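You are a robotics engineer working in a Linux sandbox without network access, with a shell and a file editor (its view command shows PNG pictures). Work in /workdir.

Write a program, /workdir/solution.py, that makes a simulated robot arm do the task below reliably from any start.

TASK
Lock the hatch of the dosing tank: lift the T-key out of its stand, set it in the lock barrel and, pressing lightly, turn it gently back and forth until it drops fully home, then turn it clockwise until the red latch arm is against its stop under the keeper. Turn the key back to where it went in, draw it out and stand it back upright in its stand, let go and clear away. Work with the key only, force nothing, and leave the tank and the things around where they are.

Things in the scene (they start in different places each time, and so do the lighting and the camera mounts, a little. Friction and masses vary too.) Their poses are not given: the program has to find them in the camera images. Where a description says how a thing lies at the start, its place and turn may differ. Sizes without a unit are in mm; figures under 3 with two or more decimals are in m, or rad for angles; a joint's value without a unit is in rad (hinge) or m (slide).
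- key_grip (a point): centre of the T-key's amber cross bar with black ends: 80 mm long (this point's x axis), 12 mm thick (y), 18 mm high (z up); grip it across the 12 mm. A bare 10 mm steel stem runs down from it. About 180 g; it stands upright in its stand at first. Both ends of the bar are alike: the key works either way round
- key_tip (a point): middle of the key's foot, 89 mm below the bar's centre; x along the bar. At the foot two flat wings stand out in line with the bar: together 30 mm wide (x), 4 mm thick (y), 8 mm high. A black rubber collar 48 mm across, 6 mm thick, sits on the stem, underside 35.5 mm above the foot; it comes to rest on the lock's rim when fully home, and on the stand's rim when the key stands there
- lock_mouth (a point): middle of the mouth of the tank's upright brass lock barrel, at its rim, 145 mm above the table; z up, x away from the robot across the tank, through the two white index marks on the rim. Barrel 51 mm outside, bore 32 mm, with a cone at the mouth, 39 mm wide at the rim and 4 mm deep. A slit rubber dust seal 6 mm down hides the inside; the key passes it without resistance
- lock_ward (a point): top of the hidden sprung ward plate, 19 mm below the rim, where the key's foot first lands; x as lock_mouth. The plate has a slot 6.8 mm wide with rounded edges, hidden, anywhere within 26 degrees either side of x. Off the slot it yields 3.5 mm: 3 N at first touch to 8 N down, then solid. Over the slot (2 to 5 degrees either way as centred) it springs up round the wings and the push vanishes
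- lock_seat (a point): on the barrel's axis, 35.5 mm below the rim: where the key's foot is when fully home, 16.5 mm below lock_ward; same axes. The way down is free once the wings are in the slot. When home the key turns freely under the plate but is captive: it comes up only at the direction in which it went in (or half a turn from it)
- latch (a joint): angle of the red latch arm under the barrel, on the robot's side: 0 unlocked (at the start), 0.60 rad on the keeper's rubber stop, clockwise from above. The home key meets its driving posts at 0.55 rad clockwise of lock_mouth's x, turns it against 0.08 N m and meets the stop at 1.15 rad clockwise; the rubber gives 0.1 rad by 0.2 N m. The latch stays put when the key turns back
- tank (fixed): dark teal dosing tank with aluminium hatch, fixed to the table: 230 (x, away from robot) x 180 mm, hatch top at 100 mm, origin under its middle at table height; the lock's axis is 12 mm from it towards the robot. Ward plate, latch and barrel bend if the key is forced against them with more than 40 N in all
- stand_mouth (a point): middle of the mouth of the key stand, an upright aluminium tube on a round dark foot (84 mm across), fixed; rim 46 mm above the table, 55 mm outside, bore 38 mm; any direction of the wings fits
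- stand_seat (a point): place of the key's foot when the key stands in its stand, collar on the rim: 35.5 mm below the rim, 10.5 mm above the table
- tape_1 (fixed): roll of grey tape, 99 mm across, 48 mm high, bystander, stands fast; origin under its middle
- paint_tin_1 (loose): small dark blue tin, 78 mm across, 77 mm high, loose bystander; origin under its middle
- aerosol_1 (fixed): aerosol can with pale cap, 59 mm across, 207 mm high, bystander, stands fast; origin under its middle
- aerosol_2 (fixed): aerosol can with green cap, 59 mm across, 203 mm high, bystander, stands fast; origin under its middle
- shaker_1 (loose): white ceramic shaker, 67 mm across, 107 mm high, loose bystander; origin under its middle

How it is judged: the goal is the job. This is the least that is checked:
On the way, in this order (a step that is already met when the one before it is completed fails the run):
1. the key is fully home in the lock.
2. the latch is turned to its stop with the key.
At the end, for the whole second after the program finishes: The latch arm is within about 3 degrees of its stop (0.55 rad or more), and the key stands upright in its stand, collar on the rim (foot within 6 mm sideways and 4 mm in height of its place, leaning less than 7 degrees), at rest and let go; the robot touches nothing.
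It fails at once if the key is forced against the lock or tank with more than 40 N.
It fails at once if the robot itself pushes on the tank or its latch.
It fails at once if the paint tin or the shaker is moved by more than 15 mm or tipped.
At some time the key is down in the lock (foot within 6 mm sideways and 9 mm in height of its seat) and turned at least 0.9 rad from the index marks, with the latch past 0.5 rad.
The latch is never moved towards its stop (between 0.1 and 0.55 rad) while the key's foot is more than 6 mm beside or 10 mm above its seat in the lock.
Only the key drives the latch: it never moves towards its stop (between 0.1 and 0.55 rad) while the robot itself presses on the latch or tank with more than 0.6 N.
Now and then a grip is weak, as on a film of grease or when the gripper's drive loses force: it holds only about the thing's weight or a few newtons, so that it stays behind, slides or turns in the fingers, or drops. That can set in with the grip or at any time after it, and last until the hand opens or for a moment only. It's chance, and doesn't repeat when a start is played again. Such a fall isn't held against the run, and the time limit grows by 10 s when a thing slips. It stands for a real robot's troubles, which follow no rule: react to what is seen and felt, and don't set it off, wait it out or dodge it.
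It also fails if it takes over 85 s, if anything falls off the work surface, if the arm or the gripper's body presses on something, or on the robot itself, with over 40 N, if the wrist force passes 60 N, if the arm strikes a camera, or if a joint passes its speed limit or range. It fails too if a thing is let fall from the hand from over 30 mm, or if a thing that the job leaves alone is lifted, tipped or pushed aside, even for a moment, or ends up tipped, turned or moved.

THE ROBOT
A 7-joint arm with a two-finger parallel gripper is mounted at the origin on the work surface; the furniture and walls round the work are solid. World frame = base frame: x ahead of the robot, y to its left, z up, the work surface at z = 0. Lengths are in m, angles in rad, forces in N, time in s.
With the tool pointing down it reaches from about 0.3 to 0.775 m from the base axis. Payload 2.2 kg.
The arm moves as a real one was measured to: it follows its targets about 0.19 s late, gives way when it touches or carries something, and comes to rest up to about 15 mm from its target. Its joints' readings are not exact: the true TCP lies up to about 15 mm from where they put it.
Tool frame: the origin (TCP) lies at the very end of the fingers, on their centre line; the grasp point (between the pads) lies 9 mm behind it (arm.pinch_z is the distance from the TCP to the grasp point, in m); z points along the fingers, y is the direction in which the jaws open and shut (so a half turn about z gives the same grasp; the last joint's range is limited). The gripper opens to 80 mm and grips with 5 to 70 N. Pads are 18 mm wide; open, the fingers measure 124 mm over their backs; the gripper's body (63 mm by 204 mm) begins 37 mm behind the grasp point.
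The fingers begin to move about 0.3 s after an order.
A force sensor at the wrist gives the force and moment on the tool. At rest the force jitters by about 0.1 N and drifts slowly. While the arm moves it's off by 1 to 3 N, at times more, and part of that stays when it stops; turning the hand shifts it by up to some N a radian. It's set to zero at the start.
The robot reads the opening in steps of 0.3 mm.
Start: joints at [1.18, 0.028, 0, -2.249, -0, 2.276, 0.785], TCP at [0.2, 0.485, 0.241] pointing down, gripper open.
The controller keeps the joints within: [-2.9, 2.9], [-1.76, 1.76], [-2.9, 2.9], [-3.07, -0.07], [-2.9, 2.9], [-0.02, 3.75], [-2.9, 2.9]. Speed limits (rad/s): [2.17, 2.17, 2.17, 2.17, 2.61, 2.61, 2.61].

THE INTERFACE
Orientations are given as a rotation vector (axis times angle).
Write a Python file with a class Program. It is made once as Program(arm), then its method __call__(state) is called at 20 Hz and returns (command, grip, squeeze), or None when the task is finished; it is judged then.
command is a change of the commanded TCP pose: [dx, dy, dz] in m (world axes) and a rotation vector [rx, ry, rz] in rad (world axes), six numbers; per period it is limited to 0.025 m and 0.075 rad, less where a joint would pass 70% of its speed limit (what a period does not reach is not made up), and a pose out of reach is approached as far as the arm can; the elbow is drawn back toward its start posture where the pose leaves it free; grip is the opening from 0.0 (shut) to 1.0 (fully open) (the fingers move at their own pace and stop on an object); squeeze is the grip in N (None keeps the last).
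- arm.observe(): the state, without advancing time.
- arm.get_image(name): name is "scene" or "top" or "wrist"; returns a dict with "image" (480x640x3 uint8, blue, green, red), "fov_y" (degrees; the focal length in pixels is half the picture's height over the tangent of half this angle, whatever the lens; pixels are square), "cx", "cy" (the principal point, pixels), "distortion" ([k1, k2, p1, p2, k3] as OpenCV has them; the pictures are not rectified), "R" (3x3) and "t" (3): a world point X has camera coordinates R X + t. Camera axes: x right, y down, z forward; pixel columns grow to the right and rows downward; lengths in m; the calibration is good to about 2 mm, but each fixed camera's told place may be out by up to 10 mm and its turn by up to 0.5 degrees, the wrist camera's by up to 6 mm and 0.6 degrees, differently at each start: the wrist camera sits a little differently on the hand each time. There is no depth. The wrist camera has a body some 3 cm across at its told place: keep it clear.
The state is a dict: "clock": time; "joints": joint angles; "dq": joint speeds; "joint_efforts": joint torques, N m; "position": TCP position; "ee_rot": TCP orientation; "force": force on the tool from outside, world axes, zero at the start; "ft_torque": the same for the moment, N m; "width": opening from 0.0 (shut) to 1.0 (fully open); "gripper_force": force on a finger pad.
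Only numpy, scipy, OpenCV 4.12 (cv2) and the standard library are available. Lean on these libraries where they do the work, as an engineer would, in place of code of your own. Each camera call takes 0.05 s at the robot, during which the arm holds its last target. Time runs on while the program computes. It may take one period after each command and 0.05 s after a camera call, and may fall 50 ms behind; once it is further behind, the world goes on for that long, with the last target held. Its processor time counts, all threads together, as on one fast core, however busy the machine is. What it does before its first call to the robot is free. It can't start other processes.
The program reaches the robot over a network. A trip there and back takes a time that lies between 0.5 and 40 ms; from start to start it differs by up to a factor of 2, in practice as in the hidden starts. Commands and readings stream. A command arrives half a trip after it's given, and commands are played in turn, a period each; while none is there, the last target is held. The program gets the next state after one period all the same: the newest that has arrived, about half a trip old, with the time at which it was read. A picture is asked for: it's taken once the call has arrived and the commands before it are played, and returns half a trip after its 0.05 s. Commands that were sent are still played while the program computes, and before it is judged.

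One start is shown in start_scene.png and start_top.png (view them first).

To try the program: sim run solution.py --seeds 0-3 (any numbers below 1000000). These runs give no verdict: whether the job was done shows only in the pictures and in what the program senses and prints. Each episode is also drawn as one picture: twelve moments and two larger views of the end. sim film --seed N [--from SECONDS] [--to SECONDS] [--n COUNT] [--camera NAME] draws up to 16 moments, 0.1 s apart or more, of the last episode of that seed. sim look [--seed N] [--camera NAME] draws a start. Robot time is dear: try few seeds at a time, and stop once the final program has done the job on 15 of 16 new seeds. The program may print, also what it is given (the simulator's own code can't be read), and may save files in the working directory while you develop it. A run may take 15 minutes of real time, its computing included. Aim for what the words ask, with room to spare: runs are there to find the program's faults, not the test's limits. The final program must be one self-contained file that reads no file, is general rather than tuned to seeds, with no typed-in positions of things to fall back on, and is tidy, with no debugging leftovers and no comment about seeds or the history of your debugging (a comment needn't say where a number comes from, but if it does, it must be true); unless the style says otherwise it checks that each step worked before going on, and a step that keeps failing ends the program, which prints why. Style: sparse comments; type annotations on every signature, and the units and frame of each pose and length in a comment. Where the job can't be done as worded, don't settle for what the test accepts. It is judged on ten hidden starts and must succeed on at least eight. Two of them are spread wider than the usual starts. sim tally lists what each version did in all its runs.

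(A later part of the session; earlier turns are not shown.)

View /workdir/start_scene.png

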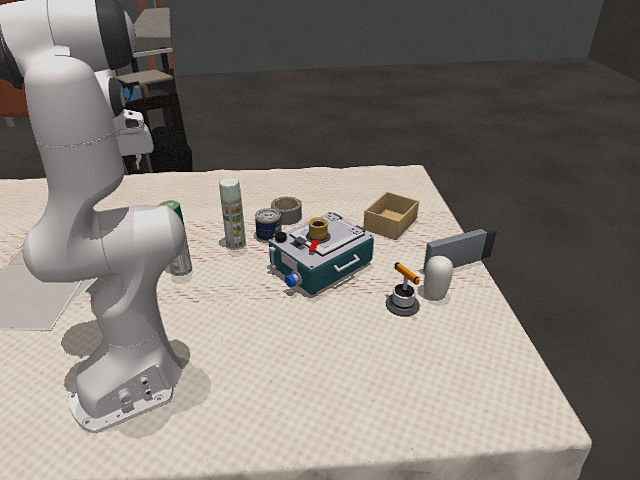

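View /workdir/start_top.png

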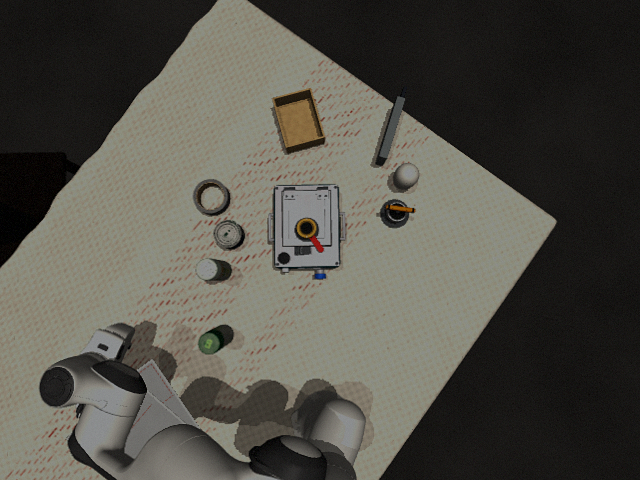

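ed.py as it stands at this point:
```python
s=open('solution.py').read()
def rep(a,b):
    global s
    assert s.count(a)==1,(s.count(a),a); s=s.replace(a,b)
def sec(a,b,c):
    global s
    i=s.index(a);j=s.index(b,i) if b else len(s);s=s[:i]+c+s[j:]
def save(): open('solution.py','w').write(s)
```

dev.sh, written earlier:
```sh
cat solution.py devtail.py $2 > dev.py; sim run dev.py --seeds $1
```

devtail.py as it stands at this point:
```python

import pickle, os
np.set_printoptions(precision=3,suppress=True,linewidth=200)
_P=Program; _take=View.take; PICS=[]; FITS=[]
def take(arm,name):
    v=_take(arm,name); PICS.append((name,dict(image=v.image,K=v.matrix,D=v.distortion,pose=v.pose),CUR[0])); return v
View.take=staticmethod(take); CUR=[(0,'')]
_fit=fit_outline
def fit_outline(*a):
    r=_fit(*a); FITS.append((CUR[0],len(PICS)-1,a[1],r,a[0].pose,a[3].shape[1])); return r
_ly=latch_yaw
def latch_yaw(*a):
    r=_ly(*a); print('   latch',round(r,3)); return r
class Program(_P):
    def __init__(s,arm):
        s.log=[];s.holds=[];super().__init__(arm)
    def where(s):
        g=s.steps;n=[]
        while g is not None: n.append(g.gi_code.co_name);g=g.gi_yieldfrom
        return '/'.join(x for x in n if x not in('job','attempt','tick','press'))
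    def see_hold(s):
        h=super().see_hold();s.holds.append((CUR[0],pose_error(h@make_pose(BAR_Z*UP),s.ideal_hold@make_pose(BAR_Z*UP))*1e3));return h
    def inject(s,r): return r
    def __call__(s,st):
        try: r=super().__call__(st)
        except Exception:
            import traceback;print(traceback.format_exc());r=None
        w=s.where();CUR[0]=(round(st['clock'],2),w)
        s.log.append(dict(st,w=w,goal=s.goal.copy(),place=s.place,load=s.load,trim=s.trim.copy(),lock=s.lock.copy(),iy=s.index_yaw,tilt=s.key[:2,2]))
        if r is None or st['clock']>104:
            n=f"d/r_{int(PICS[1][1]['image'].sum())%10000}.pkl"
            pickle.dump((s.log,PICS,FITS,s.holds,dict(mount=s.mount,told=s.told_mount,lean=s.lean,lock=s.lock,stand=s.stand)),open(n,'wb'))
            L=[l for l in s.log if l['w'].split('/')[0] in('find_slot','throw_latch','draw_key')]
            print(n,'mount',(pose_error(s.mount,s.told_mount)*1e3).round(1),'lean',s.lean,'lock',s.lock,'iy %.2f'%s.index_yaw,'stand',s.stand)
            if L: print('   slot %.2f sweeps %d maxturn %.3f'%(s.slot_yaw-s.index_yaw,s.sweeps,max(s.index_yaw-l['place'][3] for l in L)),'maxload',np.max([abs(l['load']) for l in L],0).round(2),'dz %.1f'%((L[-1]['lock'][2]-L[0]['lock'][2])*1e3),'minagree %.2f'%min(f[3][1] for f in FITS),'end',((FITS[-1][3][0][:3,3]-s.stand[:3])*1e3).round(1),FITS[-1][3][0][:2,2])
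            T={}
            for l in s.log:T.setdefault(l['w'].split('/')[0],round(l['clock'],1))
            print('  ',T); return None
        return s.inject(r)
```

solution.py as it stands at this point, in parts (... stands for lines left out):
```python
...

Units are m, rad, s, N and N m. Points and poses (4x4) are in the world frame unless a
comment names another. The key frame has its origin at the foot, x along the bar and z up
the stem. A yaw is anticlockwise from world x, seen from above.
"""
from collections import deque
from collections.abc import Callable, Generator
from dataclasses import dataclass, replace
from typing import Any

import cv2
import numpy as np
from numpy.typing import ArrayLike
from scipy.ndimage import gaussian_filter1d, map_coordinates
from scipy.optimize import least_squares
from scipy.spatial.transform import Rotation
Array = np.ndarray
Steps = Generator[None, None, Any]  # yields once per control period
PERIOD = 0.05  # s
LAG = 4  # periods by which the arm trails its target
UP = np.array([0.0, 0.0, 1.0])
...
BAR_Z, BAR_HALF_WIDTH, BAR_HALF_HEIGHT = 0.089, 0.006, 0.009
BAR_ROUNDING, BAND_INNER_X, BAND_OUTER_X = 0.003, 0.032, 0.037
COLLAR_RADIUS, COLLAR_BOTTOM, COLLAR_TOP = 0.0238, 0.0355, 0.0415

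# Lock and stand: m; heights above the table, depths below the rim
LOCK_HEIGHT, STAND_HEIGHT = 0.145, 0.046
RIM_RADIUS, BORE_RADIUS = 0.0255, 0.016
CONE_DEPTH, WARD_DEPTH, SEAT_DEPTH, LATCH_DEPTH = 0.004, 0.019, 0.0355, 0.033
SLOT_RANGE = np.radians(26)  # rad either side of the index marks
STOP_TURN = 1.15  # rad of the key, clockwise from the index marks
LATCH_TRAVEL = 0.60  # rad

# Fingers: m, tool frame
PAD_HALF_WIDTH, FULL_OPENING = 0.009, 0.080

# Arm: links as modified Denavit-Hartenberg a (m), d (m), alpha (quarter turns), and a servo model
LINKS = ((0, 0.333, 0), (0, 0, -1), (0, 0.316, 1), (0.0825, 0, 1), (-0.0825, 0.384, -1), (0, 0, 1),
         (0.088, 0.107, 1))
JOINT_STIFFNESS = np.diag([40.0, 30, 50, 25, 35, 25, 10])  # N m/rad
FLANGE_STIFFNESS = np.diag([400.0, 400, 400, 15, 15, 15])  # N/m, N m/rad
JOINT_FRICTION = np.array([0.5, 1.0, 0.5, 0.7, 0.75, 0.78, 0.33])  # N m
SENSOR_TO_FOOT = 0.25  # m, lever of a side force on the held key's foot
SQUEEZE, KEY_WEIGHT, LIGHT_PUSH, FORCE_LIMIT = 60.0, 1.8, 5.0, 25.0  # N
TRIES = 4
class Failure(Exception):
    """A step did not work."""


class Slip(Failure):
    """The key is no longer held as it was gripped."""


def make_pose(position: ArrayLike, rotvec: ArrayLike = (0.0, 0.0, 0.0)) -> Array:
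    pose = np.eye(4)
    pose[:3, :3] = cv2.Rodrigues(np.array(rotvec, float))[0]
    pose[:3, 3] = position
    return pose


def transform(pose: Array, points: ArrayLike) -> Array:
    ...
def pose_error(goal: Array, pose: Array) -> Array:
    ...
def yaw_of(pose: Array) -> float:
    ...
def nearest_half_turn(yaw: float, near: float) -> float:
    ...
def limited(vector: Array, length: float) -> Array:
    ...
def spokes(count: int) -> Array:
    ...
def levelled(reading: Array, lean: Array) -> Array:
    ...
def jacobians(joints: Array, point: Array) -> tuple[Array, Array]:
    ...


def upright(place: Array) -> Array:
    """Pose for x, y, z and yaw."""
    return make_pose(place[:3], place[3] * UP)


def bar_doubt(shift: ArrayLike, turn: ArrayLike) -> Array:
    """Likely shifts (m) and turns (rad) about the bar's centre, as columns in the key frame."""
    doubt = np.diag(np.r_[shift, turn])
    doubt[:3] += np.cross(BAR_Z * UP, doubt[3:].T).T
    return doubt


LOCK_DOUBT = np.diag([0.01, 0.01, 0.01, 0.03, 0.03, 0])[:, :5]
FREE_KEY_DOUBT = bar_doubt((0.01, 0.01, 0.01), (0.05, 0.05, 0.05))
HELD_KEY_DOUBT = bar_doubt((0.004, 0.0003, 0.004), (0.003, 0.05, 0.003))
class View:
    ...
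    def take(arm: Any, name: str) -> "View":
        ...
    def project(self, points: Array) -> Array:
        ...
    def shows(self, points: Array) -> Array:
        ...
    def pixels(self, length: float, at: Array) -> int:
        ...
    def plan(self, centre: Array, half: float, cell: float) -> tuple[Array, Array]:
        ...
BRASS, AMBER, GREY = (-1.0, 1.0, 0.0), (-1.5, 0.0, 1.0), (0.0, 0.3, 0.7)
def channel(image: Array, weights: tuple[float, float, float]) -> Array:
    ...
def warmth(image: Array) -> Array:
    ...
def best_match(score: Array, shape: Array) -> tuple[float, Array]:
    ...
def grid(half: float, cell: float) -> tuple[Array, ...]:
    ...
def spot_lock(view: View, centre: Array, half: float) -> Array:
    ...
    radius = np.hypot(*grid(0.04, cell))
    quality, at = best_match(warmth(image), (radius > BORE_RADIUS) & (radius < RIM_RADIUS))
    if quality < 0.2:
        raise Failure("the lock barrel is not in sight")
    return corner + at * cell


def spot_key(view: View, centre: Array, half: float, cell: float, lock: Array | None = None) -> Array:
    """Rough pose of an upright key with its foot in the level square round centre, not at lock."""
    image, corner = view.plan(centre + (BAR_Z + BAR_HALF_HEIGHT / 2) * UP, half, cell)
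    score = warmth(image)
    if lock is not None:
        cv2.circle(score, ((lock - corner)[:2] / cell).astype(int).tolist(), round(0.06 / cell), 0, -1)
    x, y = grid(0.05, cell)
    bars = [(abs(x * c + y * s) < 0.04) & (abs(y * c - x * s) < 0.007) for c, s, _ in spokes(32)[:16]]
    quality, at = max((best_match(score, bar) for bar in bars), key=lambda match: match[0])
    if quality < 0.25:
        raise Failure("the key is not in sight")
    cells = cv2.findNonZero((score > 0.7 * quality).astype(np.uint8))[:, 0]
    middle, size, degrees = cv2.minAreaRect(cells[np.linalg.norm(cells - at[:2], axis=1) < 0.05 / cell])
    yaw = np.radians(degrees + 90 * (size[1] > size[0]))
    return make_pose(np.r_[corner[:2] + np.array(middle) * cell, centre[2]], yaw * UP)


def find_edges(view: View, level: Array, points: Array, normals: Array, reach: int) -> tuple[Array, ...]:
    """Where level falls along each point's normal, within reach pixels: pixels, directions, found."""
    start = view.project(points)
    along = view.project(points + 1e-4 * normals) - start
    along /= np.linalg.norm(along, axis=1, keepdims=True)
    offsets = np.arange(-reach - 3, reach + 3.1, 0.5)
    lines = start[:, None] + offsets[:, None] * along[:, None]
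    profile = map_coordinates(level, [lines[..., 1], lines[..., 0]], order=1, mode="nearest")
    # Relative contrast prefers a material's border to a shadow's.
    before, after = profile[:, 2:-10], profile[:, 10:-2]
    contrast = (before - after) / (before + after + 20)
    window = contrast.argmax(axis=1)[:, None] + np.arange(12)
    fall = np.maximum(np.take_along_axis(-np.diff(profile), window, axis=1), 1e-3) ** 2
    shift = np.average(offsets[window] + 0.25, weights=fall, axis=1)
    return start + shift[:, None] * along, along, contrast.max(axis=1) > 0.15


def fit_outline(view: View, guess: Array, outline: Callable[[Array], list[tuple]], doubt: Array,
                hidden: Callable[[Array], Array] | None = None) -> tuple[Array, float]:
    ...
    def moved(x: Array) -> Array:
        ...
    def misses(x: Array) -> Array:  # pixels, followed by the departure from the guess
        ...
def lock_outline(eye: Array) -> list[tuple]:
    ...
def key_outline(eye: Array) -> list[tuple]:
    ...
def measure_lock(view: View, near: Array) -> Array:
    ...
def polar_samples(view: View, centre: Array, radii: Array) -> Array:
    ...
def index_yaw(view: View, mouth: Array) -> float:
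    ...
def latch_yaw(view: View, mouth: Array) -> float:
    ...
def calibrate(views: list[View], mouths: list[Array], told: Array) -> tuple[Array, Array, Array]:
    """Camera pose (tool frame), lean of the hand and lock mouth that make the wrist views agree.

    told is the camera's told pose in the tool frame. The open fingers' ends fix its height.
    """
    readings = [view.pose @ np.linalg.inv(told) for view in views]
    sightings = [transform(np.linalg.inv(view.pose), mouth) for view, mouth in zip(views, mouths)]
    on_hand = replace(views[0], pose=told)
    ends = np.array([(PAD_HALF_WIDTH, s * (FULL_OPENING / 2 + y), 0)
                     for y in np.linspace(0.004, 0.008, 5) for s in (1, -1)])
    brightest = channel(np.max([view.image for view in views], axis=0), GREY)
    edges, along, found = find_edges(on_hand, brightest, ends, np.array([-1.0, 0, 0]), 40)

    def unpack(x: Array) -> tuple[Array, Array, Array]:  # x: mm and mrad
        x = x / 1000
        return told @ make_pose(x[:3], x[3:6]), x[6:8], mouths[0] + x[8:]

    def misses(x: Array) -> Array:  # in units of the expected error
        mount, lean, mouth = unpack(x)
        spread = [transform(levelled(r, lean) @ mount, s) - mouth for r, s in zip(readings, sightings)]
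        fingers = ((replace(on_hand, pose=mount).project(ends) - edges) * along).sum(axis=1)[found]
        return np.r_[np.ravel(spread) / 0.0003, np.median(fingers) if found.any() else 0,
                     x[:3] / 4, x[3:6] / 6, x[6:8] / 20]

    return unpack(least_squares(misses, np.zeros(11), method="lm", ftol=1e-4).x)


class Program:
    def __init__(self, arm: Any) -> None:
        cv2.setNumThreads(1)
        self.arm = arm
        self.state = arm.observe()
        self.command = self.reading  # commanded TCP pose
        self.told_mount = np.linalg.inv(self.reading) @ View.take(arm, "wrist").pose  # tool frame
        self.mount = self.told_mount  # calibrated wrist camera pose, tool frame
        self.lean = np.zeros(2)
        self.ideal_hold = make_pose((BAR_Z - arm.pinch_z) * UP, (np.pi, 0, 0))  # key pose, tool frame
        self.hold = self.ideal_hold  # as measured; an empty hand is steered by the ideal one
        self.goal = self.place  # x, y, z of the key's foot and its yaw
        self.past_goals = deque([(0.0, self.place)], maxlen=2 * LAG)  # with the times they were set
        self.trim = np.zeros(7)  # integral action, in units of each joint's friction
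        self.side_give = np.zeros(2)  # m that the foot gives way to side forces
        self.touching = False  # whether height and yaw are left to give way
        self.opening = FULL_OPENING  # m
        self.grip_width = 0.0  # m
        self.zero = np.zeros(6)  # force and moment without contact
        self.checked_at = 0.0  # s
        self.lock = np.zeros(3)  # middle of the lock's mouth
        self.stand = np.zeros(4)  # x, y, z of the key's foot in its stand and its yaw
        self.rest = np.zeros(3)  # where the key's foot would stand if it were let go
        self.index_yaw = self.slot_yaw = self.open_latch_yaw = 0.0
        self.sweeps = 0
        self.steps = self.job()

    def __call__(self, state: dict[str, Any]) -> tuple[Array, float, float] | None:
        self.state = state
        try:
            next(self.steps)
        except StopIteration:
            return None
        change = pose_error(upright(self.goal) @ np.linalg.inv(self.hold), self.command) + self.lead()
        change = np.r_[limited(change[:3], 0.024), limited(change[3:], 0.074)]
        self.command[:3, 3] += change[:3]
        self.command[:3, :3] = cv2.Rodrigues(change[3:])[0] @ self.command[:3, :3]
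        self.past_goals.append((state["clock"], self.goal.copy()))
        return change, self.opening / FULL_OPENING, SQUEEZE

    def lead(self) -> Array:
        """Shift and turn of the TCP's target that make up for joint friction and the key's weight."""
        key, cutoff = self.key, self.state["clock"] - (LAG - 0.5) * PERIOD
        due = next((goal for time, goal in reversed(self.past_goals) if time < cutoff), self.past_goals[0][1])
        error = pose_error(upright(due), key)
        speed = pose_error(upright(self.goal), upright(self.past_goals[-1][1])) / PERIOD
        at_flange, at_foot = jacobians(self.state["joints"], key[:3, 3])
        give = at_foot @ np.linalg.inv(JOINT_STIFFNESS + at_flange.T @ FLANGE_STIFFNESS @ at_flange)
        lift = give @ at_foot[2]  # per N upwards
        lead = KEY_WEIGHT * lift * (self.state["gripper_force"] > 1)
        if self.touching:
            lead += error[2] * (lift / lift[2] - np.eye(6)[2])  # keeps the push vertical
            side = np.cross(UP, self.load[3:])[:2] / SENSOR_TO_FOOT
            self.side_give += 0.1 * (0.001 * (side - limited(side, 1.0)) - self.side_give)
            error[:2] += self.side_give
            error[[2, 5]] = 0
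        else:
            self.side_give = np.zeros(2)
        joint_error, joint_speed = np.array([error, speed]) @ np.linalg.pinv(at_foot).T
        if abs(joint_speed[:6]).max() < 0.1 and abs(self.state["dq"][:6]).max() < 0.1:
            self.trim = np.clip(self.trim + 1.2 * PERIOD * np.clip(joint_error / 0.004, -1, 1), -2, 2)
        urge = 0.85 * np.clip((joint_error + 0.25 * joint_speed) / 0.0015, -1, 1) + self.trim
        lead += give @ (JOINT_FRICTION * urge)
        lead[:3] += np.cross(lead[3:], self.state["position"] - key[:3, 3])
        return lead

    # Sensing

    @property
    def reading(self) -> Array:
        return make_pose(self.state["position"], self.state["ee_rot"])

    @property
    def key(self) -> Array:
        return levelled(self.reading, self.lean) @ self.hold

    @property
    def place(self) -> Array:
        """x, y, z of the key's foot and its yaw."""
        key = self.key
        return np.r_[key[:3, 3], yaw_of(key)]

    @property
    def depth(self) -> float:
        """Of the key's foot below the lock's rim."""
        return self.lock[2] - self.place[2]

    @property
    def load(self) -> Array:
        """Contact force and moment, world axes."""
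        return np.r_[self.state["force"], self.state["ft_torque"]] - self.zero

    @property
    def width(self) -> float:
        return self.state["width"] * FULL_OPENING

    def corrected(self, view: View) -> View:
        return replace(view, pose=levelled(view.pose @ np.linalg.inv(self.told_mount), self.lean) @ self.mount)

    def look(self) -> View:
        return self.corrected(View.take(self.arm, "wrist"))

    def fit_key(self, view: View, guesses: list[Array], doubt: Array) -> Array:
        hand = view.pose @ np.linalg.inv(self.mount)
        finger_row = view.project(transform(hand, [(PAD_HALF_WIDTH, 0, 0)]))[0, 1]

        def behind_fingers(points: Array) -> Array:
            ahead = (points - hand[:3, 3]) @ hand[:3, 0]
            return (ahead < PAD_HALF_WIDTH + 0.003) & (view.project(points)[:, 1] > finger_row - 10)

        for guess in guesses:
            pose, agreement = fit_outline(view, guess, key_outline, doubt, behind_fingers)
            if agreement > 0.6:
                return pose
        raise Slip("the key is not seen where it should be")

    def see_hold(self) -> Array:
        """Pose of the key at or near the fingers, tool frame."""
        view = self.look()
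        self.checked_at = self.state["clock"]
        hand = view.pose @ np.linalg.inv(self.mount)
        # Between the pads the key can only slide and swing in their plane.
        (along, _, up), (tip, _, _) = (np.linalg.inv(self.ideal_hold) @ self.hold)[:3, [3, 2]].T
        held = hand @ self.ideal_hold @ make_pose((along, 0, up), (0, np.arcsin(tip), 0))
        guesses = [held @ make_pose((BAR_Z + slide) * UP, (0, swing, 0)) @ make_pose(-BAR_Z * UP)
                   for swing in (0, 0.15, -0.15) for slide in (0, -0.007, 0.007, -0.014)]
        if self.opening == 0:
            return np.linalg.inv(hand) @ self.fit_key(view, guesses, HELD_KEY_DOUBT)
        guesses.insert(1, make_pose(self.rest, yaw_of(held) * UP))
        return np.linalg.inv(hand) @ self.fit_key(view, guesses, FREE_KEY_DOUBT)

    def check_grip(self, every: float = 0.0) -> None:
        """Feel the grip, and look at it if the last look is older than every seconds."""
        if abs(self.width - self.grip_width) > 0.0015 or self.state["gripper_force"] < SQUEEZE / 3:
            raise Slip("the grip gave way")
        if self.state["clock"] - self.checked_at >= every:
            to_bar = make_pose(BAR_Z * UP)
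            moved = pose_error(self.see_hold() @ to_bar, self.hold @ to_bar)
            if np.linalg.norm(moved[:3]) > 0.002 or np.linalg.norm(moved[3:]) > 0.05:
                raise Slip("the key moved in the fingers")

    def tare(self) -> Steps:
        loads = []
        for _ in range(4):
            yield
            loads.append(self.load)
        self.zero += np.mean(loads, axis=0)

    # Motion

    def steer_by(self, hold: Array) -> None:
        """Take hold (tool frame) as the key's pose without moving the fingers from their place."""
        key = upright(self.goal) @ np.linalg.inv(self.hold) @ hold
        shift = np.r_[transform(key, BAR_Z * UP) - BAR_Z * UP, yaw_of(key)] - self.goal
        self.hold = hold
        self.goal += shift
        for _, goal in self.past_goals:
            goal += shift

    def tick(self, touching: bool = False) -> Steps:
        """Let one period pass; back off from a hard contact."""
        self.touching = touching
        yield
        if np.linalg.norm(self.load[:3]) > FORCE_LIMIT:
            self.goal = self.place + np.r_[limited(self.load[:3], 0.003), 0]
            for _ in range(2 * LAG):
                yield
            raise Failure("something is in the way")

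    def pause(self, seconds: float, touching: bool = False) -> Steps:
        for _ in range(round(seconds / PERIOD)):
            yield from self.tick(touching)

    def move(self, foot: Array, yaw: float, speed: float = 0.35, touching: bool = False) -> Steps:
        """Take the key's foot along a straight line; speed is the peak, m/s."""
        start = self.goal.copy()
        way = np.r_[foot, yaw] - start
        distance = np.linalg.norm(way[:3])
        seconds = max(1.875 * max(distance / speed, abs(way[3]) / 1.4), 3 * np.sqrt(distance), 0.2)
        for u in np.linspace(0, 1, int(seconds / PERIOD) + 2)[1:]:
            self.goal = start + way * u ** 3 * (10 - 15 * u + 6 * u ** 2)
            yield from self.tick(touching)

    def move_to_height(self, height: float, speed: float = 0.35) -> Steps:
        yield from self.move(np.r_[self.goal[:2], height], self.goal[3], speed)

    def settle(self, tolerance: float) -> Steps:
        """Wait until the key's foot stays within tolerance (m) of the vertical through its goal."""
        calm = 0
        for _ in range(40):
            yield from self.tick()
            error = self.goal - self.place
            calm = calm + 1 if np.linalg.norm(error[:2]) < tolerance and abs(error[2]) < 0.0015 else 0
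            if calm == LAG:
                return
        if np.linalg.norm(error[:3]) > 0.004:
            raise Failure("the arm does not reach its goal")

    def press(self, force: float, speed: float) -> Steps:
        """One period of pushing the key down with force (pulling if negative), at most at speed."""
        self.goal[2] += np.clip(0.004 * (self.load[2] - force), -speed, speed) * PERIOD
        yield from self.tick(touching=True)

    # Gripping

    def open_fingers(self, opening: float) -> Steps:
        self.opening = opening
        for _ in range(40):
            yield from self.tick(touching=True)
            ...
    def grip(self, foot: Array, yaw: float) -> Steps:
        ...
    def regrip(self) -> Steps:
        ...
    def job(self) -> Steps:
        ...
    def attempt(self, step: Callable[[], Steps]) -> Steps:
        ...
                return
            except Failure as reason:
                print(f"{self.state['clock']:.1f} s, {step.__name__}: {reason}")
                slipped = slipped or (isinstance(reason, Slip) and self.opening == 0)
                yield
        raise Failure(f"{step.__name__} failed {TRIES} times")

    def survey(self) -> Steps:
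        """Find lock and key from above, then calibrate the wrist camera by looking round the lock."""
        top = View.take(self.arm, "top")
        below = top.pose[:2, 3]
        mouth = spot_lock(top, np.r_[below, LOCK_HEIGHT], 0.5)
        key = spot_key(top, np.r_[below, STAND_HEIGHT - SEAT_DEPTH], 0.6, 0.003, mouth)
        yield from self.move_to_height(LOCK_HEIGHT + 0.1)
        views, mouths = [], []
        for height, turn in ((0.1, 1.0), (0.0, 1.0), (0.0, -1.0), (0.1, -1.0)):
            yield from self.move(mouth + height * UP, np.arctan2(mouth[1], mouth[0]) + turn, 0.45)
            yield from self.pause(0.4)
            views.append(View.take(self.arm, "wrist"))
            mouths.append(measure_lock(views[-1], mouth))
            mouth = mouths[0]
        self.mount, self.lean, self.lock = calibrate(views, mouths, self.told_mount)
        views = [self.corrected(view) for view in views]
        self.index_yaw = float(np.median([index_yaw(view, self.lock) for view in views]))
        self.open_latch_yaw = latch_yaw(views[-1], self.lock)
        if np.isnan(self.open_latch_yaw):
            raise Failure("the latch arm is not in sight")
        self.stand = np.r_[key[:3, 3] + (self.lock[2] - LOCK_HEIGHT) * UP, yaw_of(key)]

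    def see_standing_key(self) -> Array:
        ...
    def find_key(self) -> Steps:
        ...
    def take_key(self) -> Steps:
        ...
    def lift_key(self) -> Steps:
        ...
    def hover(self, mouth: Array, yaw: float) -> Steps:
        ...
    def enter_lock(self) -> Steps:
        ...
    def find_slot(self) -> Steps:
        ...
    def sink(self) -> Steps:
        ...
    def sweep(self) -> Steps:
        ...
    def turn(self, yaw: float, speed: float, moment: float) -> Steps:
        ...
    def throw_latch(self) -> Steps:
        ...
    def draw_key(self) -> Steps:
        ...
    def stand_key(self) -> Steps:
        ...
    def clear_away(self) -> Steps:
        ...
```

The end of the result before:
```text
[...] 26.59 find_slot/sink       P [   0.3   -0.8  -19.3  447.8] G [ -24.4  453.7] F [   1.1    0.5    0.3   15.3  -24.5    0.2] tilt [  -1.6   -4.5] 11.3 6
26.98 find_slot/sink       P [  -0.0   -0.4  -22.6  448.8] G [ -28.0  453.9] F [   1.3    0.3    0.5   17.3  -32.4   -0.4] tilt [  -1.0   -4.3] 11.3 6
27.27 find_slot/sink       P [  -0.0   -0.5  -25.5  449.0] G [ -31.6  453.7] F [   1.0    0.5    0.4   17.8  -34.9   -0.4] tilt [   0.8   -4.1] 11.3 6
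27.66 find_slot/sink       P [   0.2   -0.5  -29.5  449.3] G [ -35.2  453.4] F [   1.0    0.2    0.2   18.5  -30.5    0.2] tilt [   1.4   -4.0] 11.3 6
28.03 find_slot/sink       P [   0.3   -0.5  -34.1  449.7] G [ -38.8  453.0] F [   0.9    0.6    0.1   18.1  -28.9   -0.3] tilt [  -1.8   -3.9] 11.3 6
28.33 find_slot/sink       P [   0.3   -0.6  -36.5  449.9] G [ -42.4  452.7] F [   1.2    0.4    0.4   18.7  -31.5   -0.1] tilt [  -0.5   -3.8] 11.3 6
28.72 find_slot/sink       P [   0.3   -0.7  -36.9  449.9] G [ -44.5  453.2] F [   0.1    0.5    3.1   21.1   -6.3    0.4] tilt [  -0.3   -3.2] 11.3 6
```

```bash
cd /workdir; python3 - <<'E'
from ed import *
sec("def spot_key","def find_edges",'''def spot_key(view: View, centre: Array, half: float, cell: float, lock: Array | None = None) -> Array:
    """Rough foot x, y, z and yaw of an upright key in the level square round centre, not at lock."""
    image, corner = view.plan(centre + BAR_Z * UP, half, cell)
    score = warmth(image)
    if lock is not None:
        cv2.circle(score, ((lock - corner)[:2] / cell).astype(int).tolist(), round(0.06 / cell), 0, -1)
    x, y = grid(0.05, cell)
    matches = [(*best_match(score, (abs(x * c + y * s) < 0.043) & (abs(y * c - x * s) < 0.007)), np.arctan2(s, c))
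               for c, s, _ in spokes(60)[:30]]
    quality, at, yaw = max(matches, key=lambda match: match[0])
    if quality < 0.2:
        raise Failure("the key is not in sight")
    return np.r_[corner + at * cell - BAR_Z * UP, yaw]


''')
rep('''def bar_doubt(''','''def under_bar(key: Array) -> Array:
    """Foot x, y, z and yaw that the key would have if it hung straight from its bar."""
    return np.r_[transform(key, BAR_Z * UP) - BAR_Z * UP, yaw_of(key)]


def bar_doubt(''')
rep('''        key = upright(self.goal) @ np.linalg.inv(self.hold) @ hold
        shift = np.r_[transform(key, BAR_Z * UP) - BAR_Z * UP, yaw_of(key)] - self.goal
''','''        shift = under_bar(upright(self.goal) @ np.linalg.inv(self.hold) @ hold) - self.goal
''')
rep("PAD_HALF_WIDTH, FULL_OPENING = 0.009, 0.080","PAD_HALF_WIDTH = 0.009\nFULL_OPENING, WIDE_OPENING, LOOSE_OPENING = 0.080, 0.040, 0.020")
rep("        self.grip_width = 0.0  # m\n","        self.grip_width: float | None = None  # m, while the grip on the key is sound\n")
rep("        self.sweeps = 0\n","        self.sweeps = self.retries = 0\n")
rep("(0, -0.007, 0.007, -0.014)]","(0, -0.007, 0.007, -0.014, 0.014)]")
rep('''            if np.linalg.norm(moved[:3]) > 0.002 or np.linalg.norm(moved[3:]) > 0.05:
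''','''            off_pads = abs(self.hold[2, 3] - self.ideal_hold[2, 3]) > 0.006
            if off_pads or np.linalg.norm(moved[:3]) > 0.0025 or np.linalg.norm(moved[3:]) > 0.06:
''')
rep('''    def corrected(''','''    def is_in(self, mouth: Array) -> bool:
        """Whether the key's wings are down inside the tube with that mouth."""
        offset = self.place[:3] - mouth
        return np.linalg.norm(offset[:2]) < BORE_RADIUS and offset[2] < -0.008

    def corrected(''')
rep('''    @property
    def load(''','''    @property
    def stand_mouth(self) -> Array:
        return self.stand[:3] + SEAT_DEPTH * UP

    @property
    def load(''')
rep('''            raise Failure("something is in the way")
''','''            raise Failure("something is in the way")
        if self.grip_width and self.width < BAR_HALF_WIDTH:
            raise Slip("the key has left the fingers")
''')
sec("    # Gripping","    def survey",'''    def relax_yaw(self) -> None:
        self.goal[3] += 0.02 * np.clip(self.load[5], -0.3, 0.3)

    # Gripping

    def set_fingers(self, opening: float) -> Steps:
        self.opening, self.grip_width = opening, None
        for _ in range(40):
            yield from self.tick(touching=True)
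            if abs(self.width - opening) < 0.002:
                return
        raise Failure("the fingers do not reach their opening")

    def see_standing_key(self, foot: Array) -> Array:
        """Pose of a key that stands or leans with its foot near foot, seen from above."""
        view, guesses = self.look(), []
        for rise in (0, 0.009, -0.009):
            place = spot_key(view, foot + rise * UP, 0.09, 0.0015)
            leaning = make_pose(place[:3] + BAR_Z * UP, np.cross(UP, place[:3] - foot) / BAR_Z)
            guesses += [upright(place), leaning @ make_pose(-BAR_Z * UP, place[3] * UP)]
        key = self.fit_key(view, guesses, FREE_KEY_DOUBT)
        if key[2, 2] < np.cos(0.6):
            raise Failure("the key lies on its side")
        return key

    def look_for_key(self, foot: Array, yaw: float) -> Steps:
        """Bring the open hand over foot; the pose of the key that stands there."""
        height = max(self.goal[2], foot[2] + 0.09)
        if np.linalg.norm(foot[:2] - self.goal[:2]) > 0.03:
            height = max(height, self.lock[2])
        yield from self.move_to_height(height)
        self.opening = WIDE_OPENING
        yield from self.move(np.r_[foot[:2], min(height, foot[2] + 0.13)], yaw)
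        yield from self.move_to_height(foot[2] + 0.09)
        yield from self.pause(0.4)
        return self.see_standing_key(foot)

    def find_lost_key(self) -> Steps:
        """Look in the stand and the lock, the nearer first; the key's pose."""
        self.steer_by(self.ideal_hold)
        places = (self.stand[:3], self.lock - (WARD_DEPTH + SEAT_DEPTH) / 2 * UP)
        for foot in sorted(places, key=lambda place: np.linalg.norm(place[:2] - self.goal[:2])):
            with suppress(Failure):
                key = yield from self.look_for_key(foot, self.goal[3])
                self.rest = np.r_[foot[:2], key[2, 3]]
                return key
        raise GiveUp("the key stands neither in its stand nor in the lock, and a lying key cannot be gripped")

    def set_down(self) -> Steps:
        """Rest the held key in its tube and loosen the fingers; the key's pose."""
        self.steer_by(self.see_hold())
        while self.goal[2] > self.rest[2] and self.load[2] < 2:
            self.goal[2] -= 0.025 * PERIOD
            yield from self.tick(touching=True)
        may_topple = self.is_in(self.lock) and self.lock[2] - self.rest[2] < SLOT_DEPTH
        yield from self.set_fingers(LOOSE_OPENING if may_topple else WIDE_OPENING)
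        yield from self.pause(0.2)
        return levelled(self.reading, self.lean) @ self.see_hold()

    def grip(self, key: Array) -> Steps:
        """Close on the bar of the key with that pose, which stands in a tube."""
        self.steer_by(self.ideal_hold)
        foot, yaw = under_bar(key)[:3], nearest_half_turn(yaw_of(key), self.goal[3])
        if self.goal[2] > foot[2] + 0.035:
            yield from self.move(foot + 0.035 * UP, yaw)
        yield from self.move(foot, yaw, 0.12)
        if np.linalg.norm(foot[:2] - self.rest[:2]) > 0.004:
            yield from self.set_fingers(LOOSE_OPENING)
            yield from self.move(np.r_[self.rest[:2], key[2, 3]], yaw, 0.04)
        yield from self.settle(0.0015)
        self.opening = 0.0
        for _ in range(30):
            yield from self.tick(touching=True)
            if self.state["gripper_force"] > SQUEEZE * 0.8:
                break
        yield from self.pause(0.2, touching=True)
        if abs(self.width - 2 * BAR_HALF_WIDTH) > 0.002:
            raise Slip("the fingers did not close on the bar")
        self.steer_by(self.see_hold())
        self.grip_width = self.width
        yield from self.move(np.r_[self.rest[:2], self.goal[2]], self.goal[3], touching=True)

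    def restore_grip(self) -> Steps:
        """Grip the key afresh if it has slipped; in the air, take it as it hangs."""
        if self.grip_width:
            return
        self.goal = self.place
        yield from self.pause(0.3, touching=True)
        key = None
        if BAR_HALF_WIDTH < self.width and self.opening < WIDE_OPENING:
            if not (self.is_in(self.lock) or self.is_in(self.stand_mouth)):
                self.steer_by(self.see_hold())
                self.grip_width = self.width
                return
            with suppress(Slip):
                key = yield from self.set_down()
            if key is None:
                yield from self.set_fingers(WIDE_OPENING)
        if key is None:
            key = yield from self.find_lost_key()
        yield from self.grip(key)

    # The job

    def job(self) -> Steps:
        try:
            for step in (self.survey, self.take_key, self.enter_lock, self.find_slot, self.throw_latch,
                         self.return_key):
                yield from self.attempt(step)
            print("The hatch is locked and the key is back in its stand.")
        except GiveUp as reason:
            print(f"Gave up: {reason}.")
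            self.goal = self.place
            yield

    def attempt(self, step: Callable[[], Steps]) -> Steps:
        for retries in range(TRIES):
            self.retries = retries
            try:
                yield from step()
                return
            except Failure as reason:
                print(f"{self.state['clock']:.1f} s, {step.__name__}: {reason}")
                if isinstance(reason, Slip):
                    self.grip_width = None
        raise GiveUp(f"{step.__name__} failed {TRIES} times")

''')
rep("key = spot_key(top,","self.stand = spot_key(top,")
sec("        self.stand = np.r_[key[:3, 3] + (self.lock[2]",None,'''        self.stand[2] += self.lock[2] - LOCK_HEIGHT

    def take_key(self) -> Steps:
        if self.opening < WIDE_OPENING:
            yield from self.set_fingers(WIDE_OPENING)
        yaw = nearest_half_turn(self.stand[3], np.arctan2(self.stand[1], self.stand[0]) + np.pi / 4)
        key = yield from self.look_for_key(self.stand[:3], yaw)
        self.rest = transform(key, COLLAR_TOP * UP) - COLLAR_TOP * UP
        self.stand = np.r_[self.rest, nearest_half_turn(yaw_of(key), yaw)]
        yield from self.grip(key)

    def carry_to(self, mouth: Array, yaw: float) -> Steps:
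        """Carry the key clear over the tank and lower its wings into the tube with that mouth."""
        aim = mouth + (0, 0, 0.003, -0.003)[self.retries] * np.array([np.cos(yaw), np.sin(yaw), 0])
        height = self.lock[2] + 0.025
        if np.linalg.norm(aim[:2] - self.goal[:2]) > BORE_RADIUS:
            yield from self.move_to_height(height)
            yield from self.move(np.r_[aim[:2], height], yaw)
        yield from self.move_to_height(aim[2] + 0.02)
        yield from self.pause(0.2)
        self.steer_by(self.see_hold())
        yield from self.move(aim + 0.009 * UP, yaw, 0.03)
        yield from self.settle(0.0015)
        yield from self.tare()
        for _ in range(60):
            yield from self.press(LIGHT_PUSH, 0.016)
            if self.is_in(mouth - CONE_DEPTH * UP):
                return
        raise Failure("the key does not enter the tube")

    def enter_lock(self) -> Steps:
        yield from self.restore_grip()
        if self.is_in(self.stand_mouth):
            for rise in (0.010, 0.024):
                yield from self.move_to_height(self.stand[2] + rise, 0.06)
                yield from self.pause(0.2)
                self.check_grip()
        if not self.is_in(self.lock):
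            yield from self.carry_to(self.lock, self.index_yaw + SLOT_RANGE)
        self.rest = self.lock - WARD_DEPTH * UP

    def find_slot(self) -> Steps:
        """Press lightly and turn to and fro until the key sinks through the ward plate to its seat."""
        yield from self.restore_grip()
        catches = 0
        while not (yield from self.sink()):
            catches += 1
            if catches % 4 == 0:  # it keeps catching without going down: try the other way
                self.sweeps += 1
            yield from self.sweep()
        self.check_grip()
        self.rest[2] = self.place[2]
        self.lock[2] = self.rest[2] + SEAT_DEPTH

    def sink(self) -> Steps:
        """Go down until the key bears a light push; whether it is then home."""
        firm = 0
        for _ in range(120):
            yield from self.press(LIGHT_PUSH, 0.012)
            self.check_grip(0.5)
            self.relax_yaw()
            self.slot_yaw = self.place[3]
            firm = firm + 1 if self.load[2] > 0.75 * LIGHT_PUSH else 0
            if firm >= LAG:
                return self.depth > SEAT_DEPTH - 0.003
        raise Failure("the key meets nothing in the lock")

    def sweep(self) -> Steps:
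        """Turn on the ward plate until its push vanishes or the wings catch; each pass a little aside."""
        asides = (0.0, 0.0012, -0.0012, 0.0024, -0.0024, 0.0)  # m, across the wings
        pushes = deque([self.load[2]], maxlen=10)
        for _ in range(140 * len(asides)):
            if self.sweeps >= len(asides):
                break
            way = 1 if self.sweeps % 2 else -1
            self.goal[3] += way * 0.2 * PERIOD
            across = np.array([-np.sin(self.goal[3]), np.cos(self.goal[3])])
            self.goal[:2] = self.lock[:2] + asides[self.sweeps] * across
            yield from self.press(LIGHT_PUSH, 0.004)
            if self.load[2] < np.median(pushes) - 2.2 or -way * self.load[5] > 0.15:
                self.goal[3] = self.place[3] + way * 0.02 * (abs(self.load[5]) < 0.1)
                return
            pushes.append(self.load[2])
            self.check_grip(1.0)
            if way * (self.place[3] - self.index_yaw) > SLOT_RANGE + 0.02:
                self.sweeps += 1
        raise GiveUp("the key does not drop into the slot")

    def turn(self, yaw: float, speed: float, moment: float) -> Steps:
        """Turn the home key to yaw at up to speed (rad/s), or until it resists with moment (N m).

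        Returns the moment that it typically resisted with towards the end.
        """
        way = np.sign(yaw - self.place[3])
        moments = deque(maxlen=20)
        for count in range(200):
            left = way * (yaw - self.place[3])
            moments.append(-way * self.load[5])
            if moments[-1] > moment:
                self.goal[3] = self.place[3] - way * 0.015
                yield from self.pause(0.2, touching=True)
            if left < 0.01 or moments[-1] > moment:
                return float(np.median(moments))
            self.goal[3] += way * min(speed, 0.1 * (count + 1), 0.04 + 1.8 * left) * PERIOD
            yield from self.press(1.5, 0.005)
            if left > 0.12:  # a picture would delay feeling the stop
                self.check_grip(1.0)
        raise Failure("the key does not turn")

    def throw_latch(self) -> Steps:
        yield from self.restore_grip()
        stop, drag = self.index_yaw - STOP_TURN, LATCH_MOMENT
        if self.place[3] > stop + 0.02:
            drag = yield from self.turn(stop + 0.02, 0.5, MOMENT_LIMIT)
        if self.place[3] < stop + 0.1:
            firm = max(drag, LATCH_MOMENT) + 0.06 + 0.03 * self.retries
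            yield from self.turn(stop - 0.09, 0.05, min(firm, MOMENT_LIMIT))
        self.check_grip()
        travel = self.open_latch_yaw - latch_yaw(self.look(), self.lock)
        if not travel > LATCH_TRAVEL - 0.04:
            raise Failure(f"the latch is seen at {travel:.2f} rad, short of its stop")

    def draw_key(self) -> Steps:
        """Turn back to the slot and pull lightly, rocking the key while it is caught under the plate."""
        if self.depth > SEAT_DEPTH - 0.004:
            yield from self.turn(self.slot_yaw, 0.7, MOMENT_LIMIT)
        if abs(self.place[3] - self.slot_yaw) > 0.15 and self.depth > SLOT_DEPTH:
            raise Failure("the key does not turn back")
        caught = 0
        for _ in range(160):
            self.check_grip(0.5)
            if self.depth < 0.012:
                return
            if self.load[2] < -3:
                caught += 1
                self.goal[3] = self.slot_yaw + min(0.04 + 0.0015 * caught, 0.15) * np.sin(caught / 8)
            if abs(self.load[5]) > 0.15:
                self.goal[3] = self.place[3]
            self.relax_yaw()
            yield from self.press(-LIGHT_PUSH, 0.02)
        raise Failure("the key does not come out")

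    def lower_key(self) -> Steps:
        """Lower the key in its stand until the collar bears on the rim."""
        self.rest = self.stand[:3].copy()
        for _ in range(80):
            yield from self.press(LIGHT_PUSH, 0.02)
            if self.load[2] > KEY_WEIGHT:
                self.steer_by(self.see_hold())
                if self.place[2] < self.rest[2] + 0.006:
                    self.goal[2] = self.place[2]
                    return
        yield from self.move_to_height(self.stand_mouth[2] + 0.01, 0.06)
        raise Failure("the key does not go down in its stand")

    def return_key(self) -> Steps:
        yield from self.restore_grip()
        if self.is_in(self.lock):
            yield from self.draw_key()
        if not self.is_in(self.stand_mouth):
            yield from self.carry_to(self.stand_mouth, self.stand[3])
        yield from self.lower_key()
        yield from self.set_fingers(WIDE_OPENING)
        self.steer_by(self.ideal_hold)
        yield from self.move_to_height(self.stand[2] + 0.12)
        yield from self.pause(0.4)
        key = self.see_standing_key(self.rest)
        offset = key[:3, 3] - self.rest
        if np.linalg.norm(offset[:2]) > 0.005 or abs(offset[2]) > 0.004 or key[2, 2] < np.cos(0.1):
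            raise Failure("the key does not stand properly in its stand")
''')
rep("from dataclasses","from contextlib import suppress\nfrom dataclasses")
rep('''def make_pose(''','''class GiveUp(Exception):
    """The job cannot be finished."""


def make_pose(''')
rep("SLOT_RANGE = ","SLOT_DEPTH = 0.028  # only a foot that is in the slot gets this deep\nSLOT_RANGE = ")
rep("TRIES = 4","LATCH_MOMENT, MOMENT_LIMIT = 0.08, 0.24  # N m\nTRIES = 4")
rep("and abs(error[2]) < 0.0015","and abs(error[2]) < 0.002")
save()
E
sed -i "s/'throw_latch','draw_key')/'throw_latch','return_key')/" devtail.py
cat > inj.py <<'E'

def inject(s,r):
    w=s.log[-1]['w'];t=s.state['clock'];c,g,q=r
    S=s.__dict__.setdefault('S',dict(i=0,t0=None,until=-1,weak=False))
    if S['i']<len(PLAN):
        cond,delay,kind=PLAN[S['i']]
        if S['t0'] is None and s.grip_width and cond(s,w): S['t0']=t
        if S['t0'] is not None and t>=S['t0']+delay:
            print('   INJECT',round(t,1),w,kind);S['i']+=1;S['t0']=None
            if kind=='weak':S['weak']=True
            else:S['until']=t+kind
    if g>0:S['weak']=False
    if t<S['until'] and g==0:g=.158
    return c,g,5 if S['weak'] else q
Program.inject=inject
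E
(cat inj.py; echo "PLAN=[(lambda s,w:w.startswith('enter_lock/move_to'),0,.7),(lambda s,w:'sweep' in w,.5,'weak'),(lambda s,w:'throw' in w,1.6,'weak'),(lambda s,w:w.endswith('draw_key'),.7,.3)]") > i1.py
(cat inj.py; echo "PLAN=[(lambda s,w:w=='enter_lock/carry_to',0,.3),(lambda s,w:w=='return_key/carry_to',0,.3)]") > i2.py
sh dev.sh 6 i1.py; sh dev.sh 7 i2.py
```

```text
seed 6: ran (71.31 s, 0.38 s of it while the program computed)
  peaks (forces smoothed over 0.04 s; joint_speed as a share of its limit): {'wrist_N': 4.3, 'joint_speed': 0.7}
  printed:
       latch 3.735
       INJECT 18.5 enter_lock/move_to_height/move 0.7
    19.0 s, enter_lock: the grip gave way
       INJECT 33.6 find_slot/sweep weak
    33.7 s, find_slot: the grip gave way
       INJECT 40.3 throw_latch/turn weak
    40.3 s, throw_latch: the grip gave way
       latch 3.137
       INJECT 52.5 return_key/draw_key 0.3
    52.9 s, return_key: the grip gave way
    The hatch is locked and the key is back in its stand.
    d/r_419.pkl mount [ 0.5 -1.7  7.8  1.1 -0.6  1.2] lean [0.039 0.004] lock [0.502 0.101 0.142] iy -0.05 stand [ 0.457 -0.288  0.005  1.164]
       slot 0.32 sweeps 0 maxturn 1.196 maxload [3.98 2.12 5.82 0.47 1.32 0.28] dz -1.5 minagree 0.00 end [-0.1  1.6 -0.1] [-0.022 -0.031]
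       {'survey': 0.1, 'take_key': 9.7, 'enter_lock': 18.5, 'find_slot': 31.1, 'throw_latch': 38.7, 'return_key': 48.7, '': 69.7}
seed 6 drawn, picture: /workdir/pics/film_10_6.png
1 run
seed 7: ran (36.31 s, 0.99 s of it while the program computed)
  peaks (forces smoothed over 0.04 s; joint_speed as a share of its limit): {'wrist_N': 12.94, 'joint_speed': 0.7}
  printed:
       latch 3.683
       INJECT 22.6 enter_lock/carry_to 0.3
    25.6 s, enter_lock: the key does not enter the tube
    29.5 s, find_slot: the grip gave way
    33.4 s, find_slot: the arm does not reach its goal
    33.7 s, find_slot: the key is not seen where it should be
    34.5 s, find_slot: the key is not seen where it should be
    Gave up: find_slot failed 4 times.
    d/r_8546.pkl mount [ 0.3  1.9  4.4  3.   3.  -0.2] lean [0.041 0.004] lock [0.57  0.041 0.144] iy -0.10 stand [ 0.457 -0.254  0.006  0.571]
       slot 0.10 sweeps 0 maxturn -0.411 maxload [ 2.23  1.99 14.85  0.66  0.42  0.03] dz 0.0 minagree 0.00 end [145.7 319.4 216.3] [ 0.087 -0.557]
       {'survey': 0.1, 'take_key': 10.1, 'enter_lock': 16.6, 'find_slot': 29.4, '': 34.5}
seed 7 drawn, picture: /workdir/pics/film_11_7.png
1 run
```

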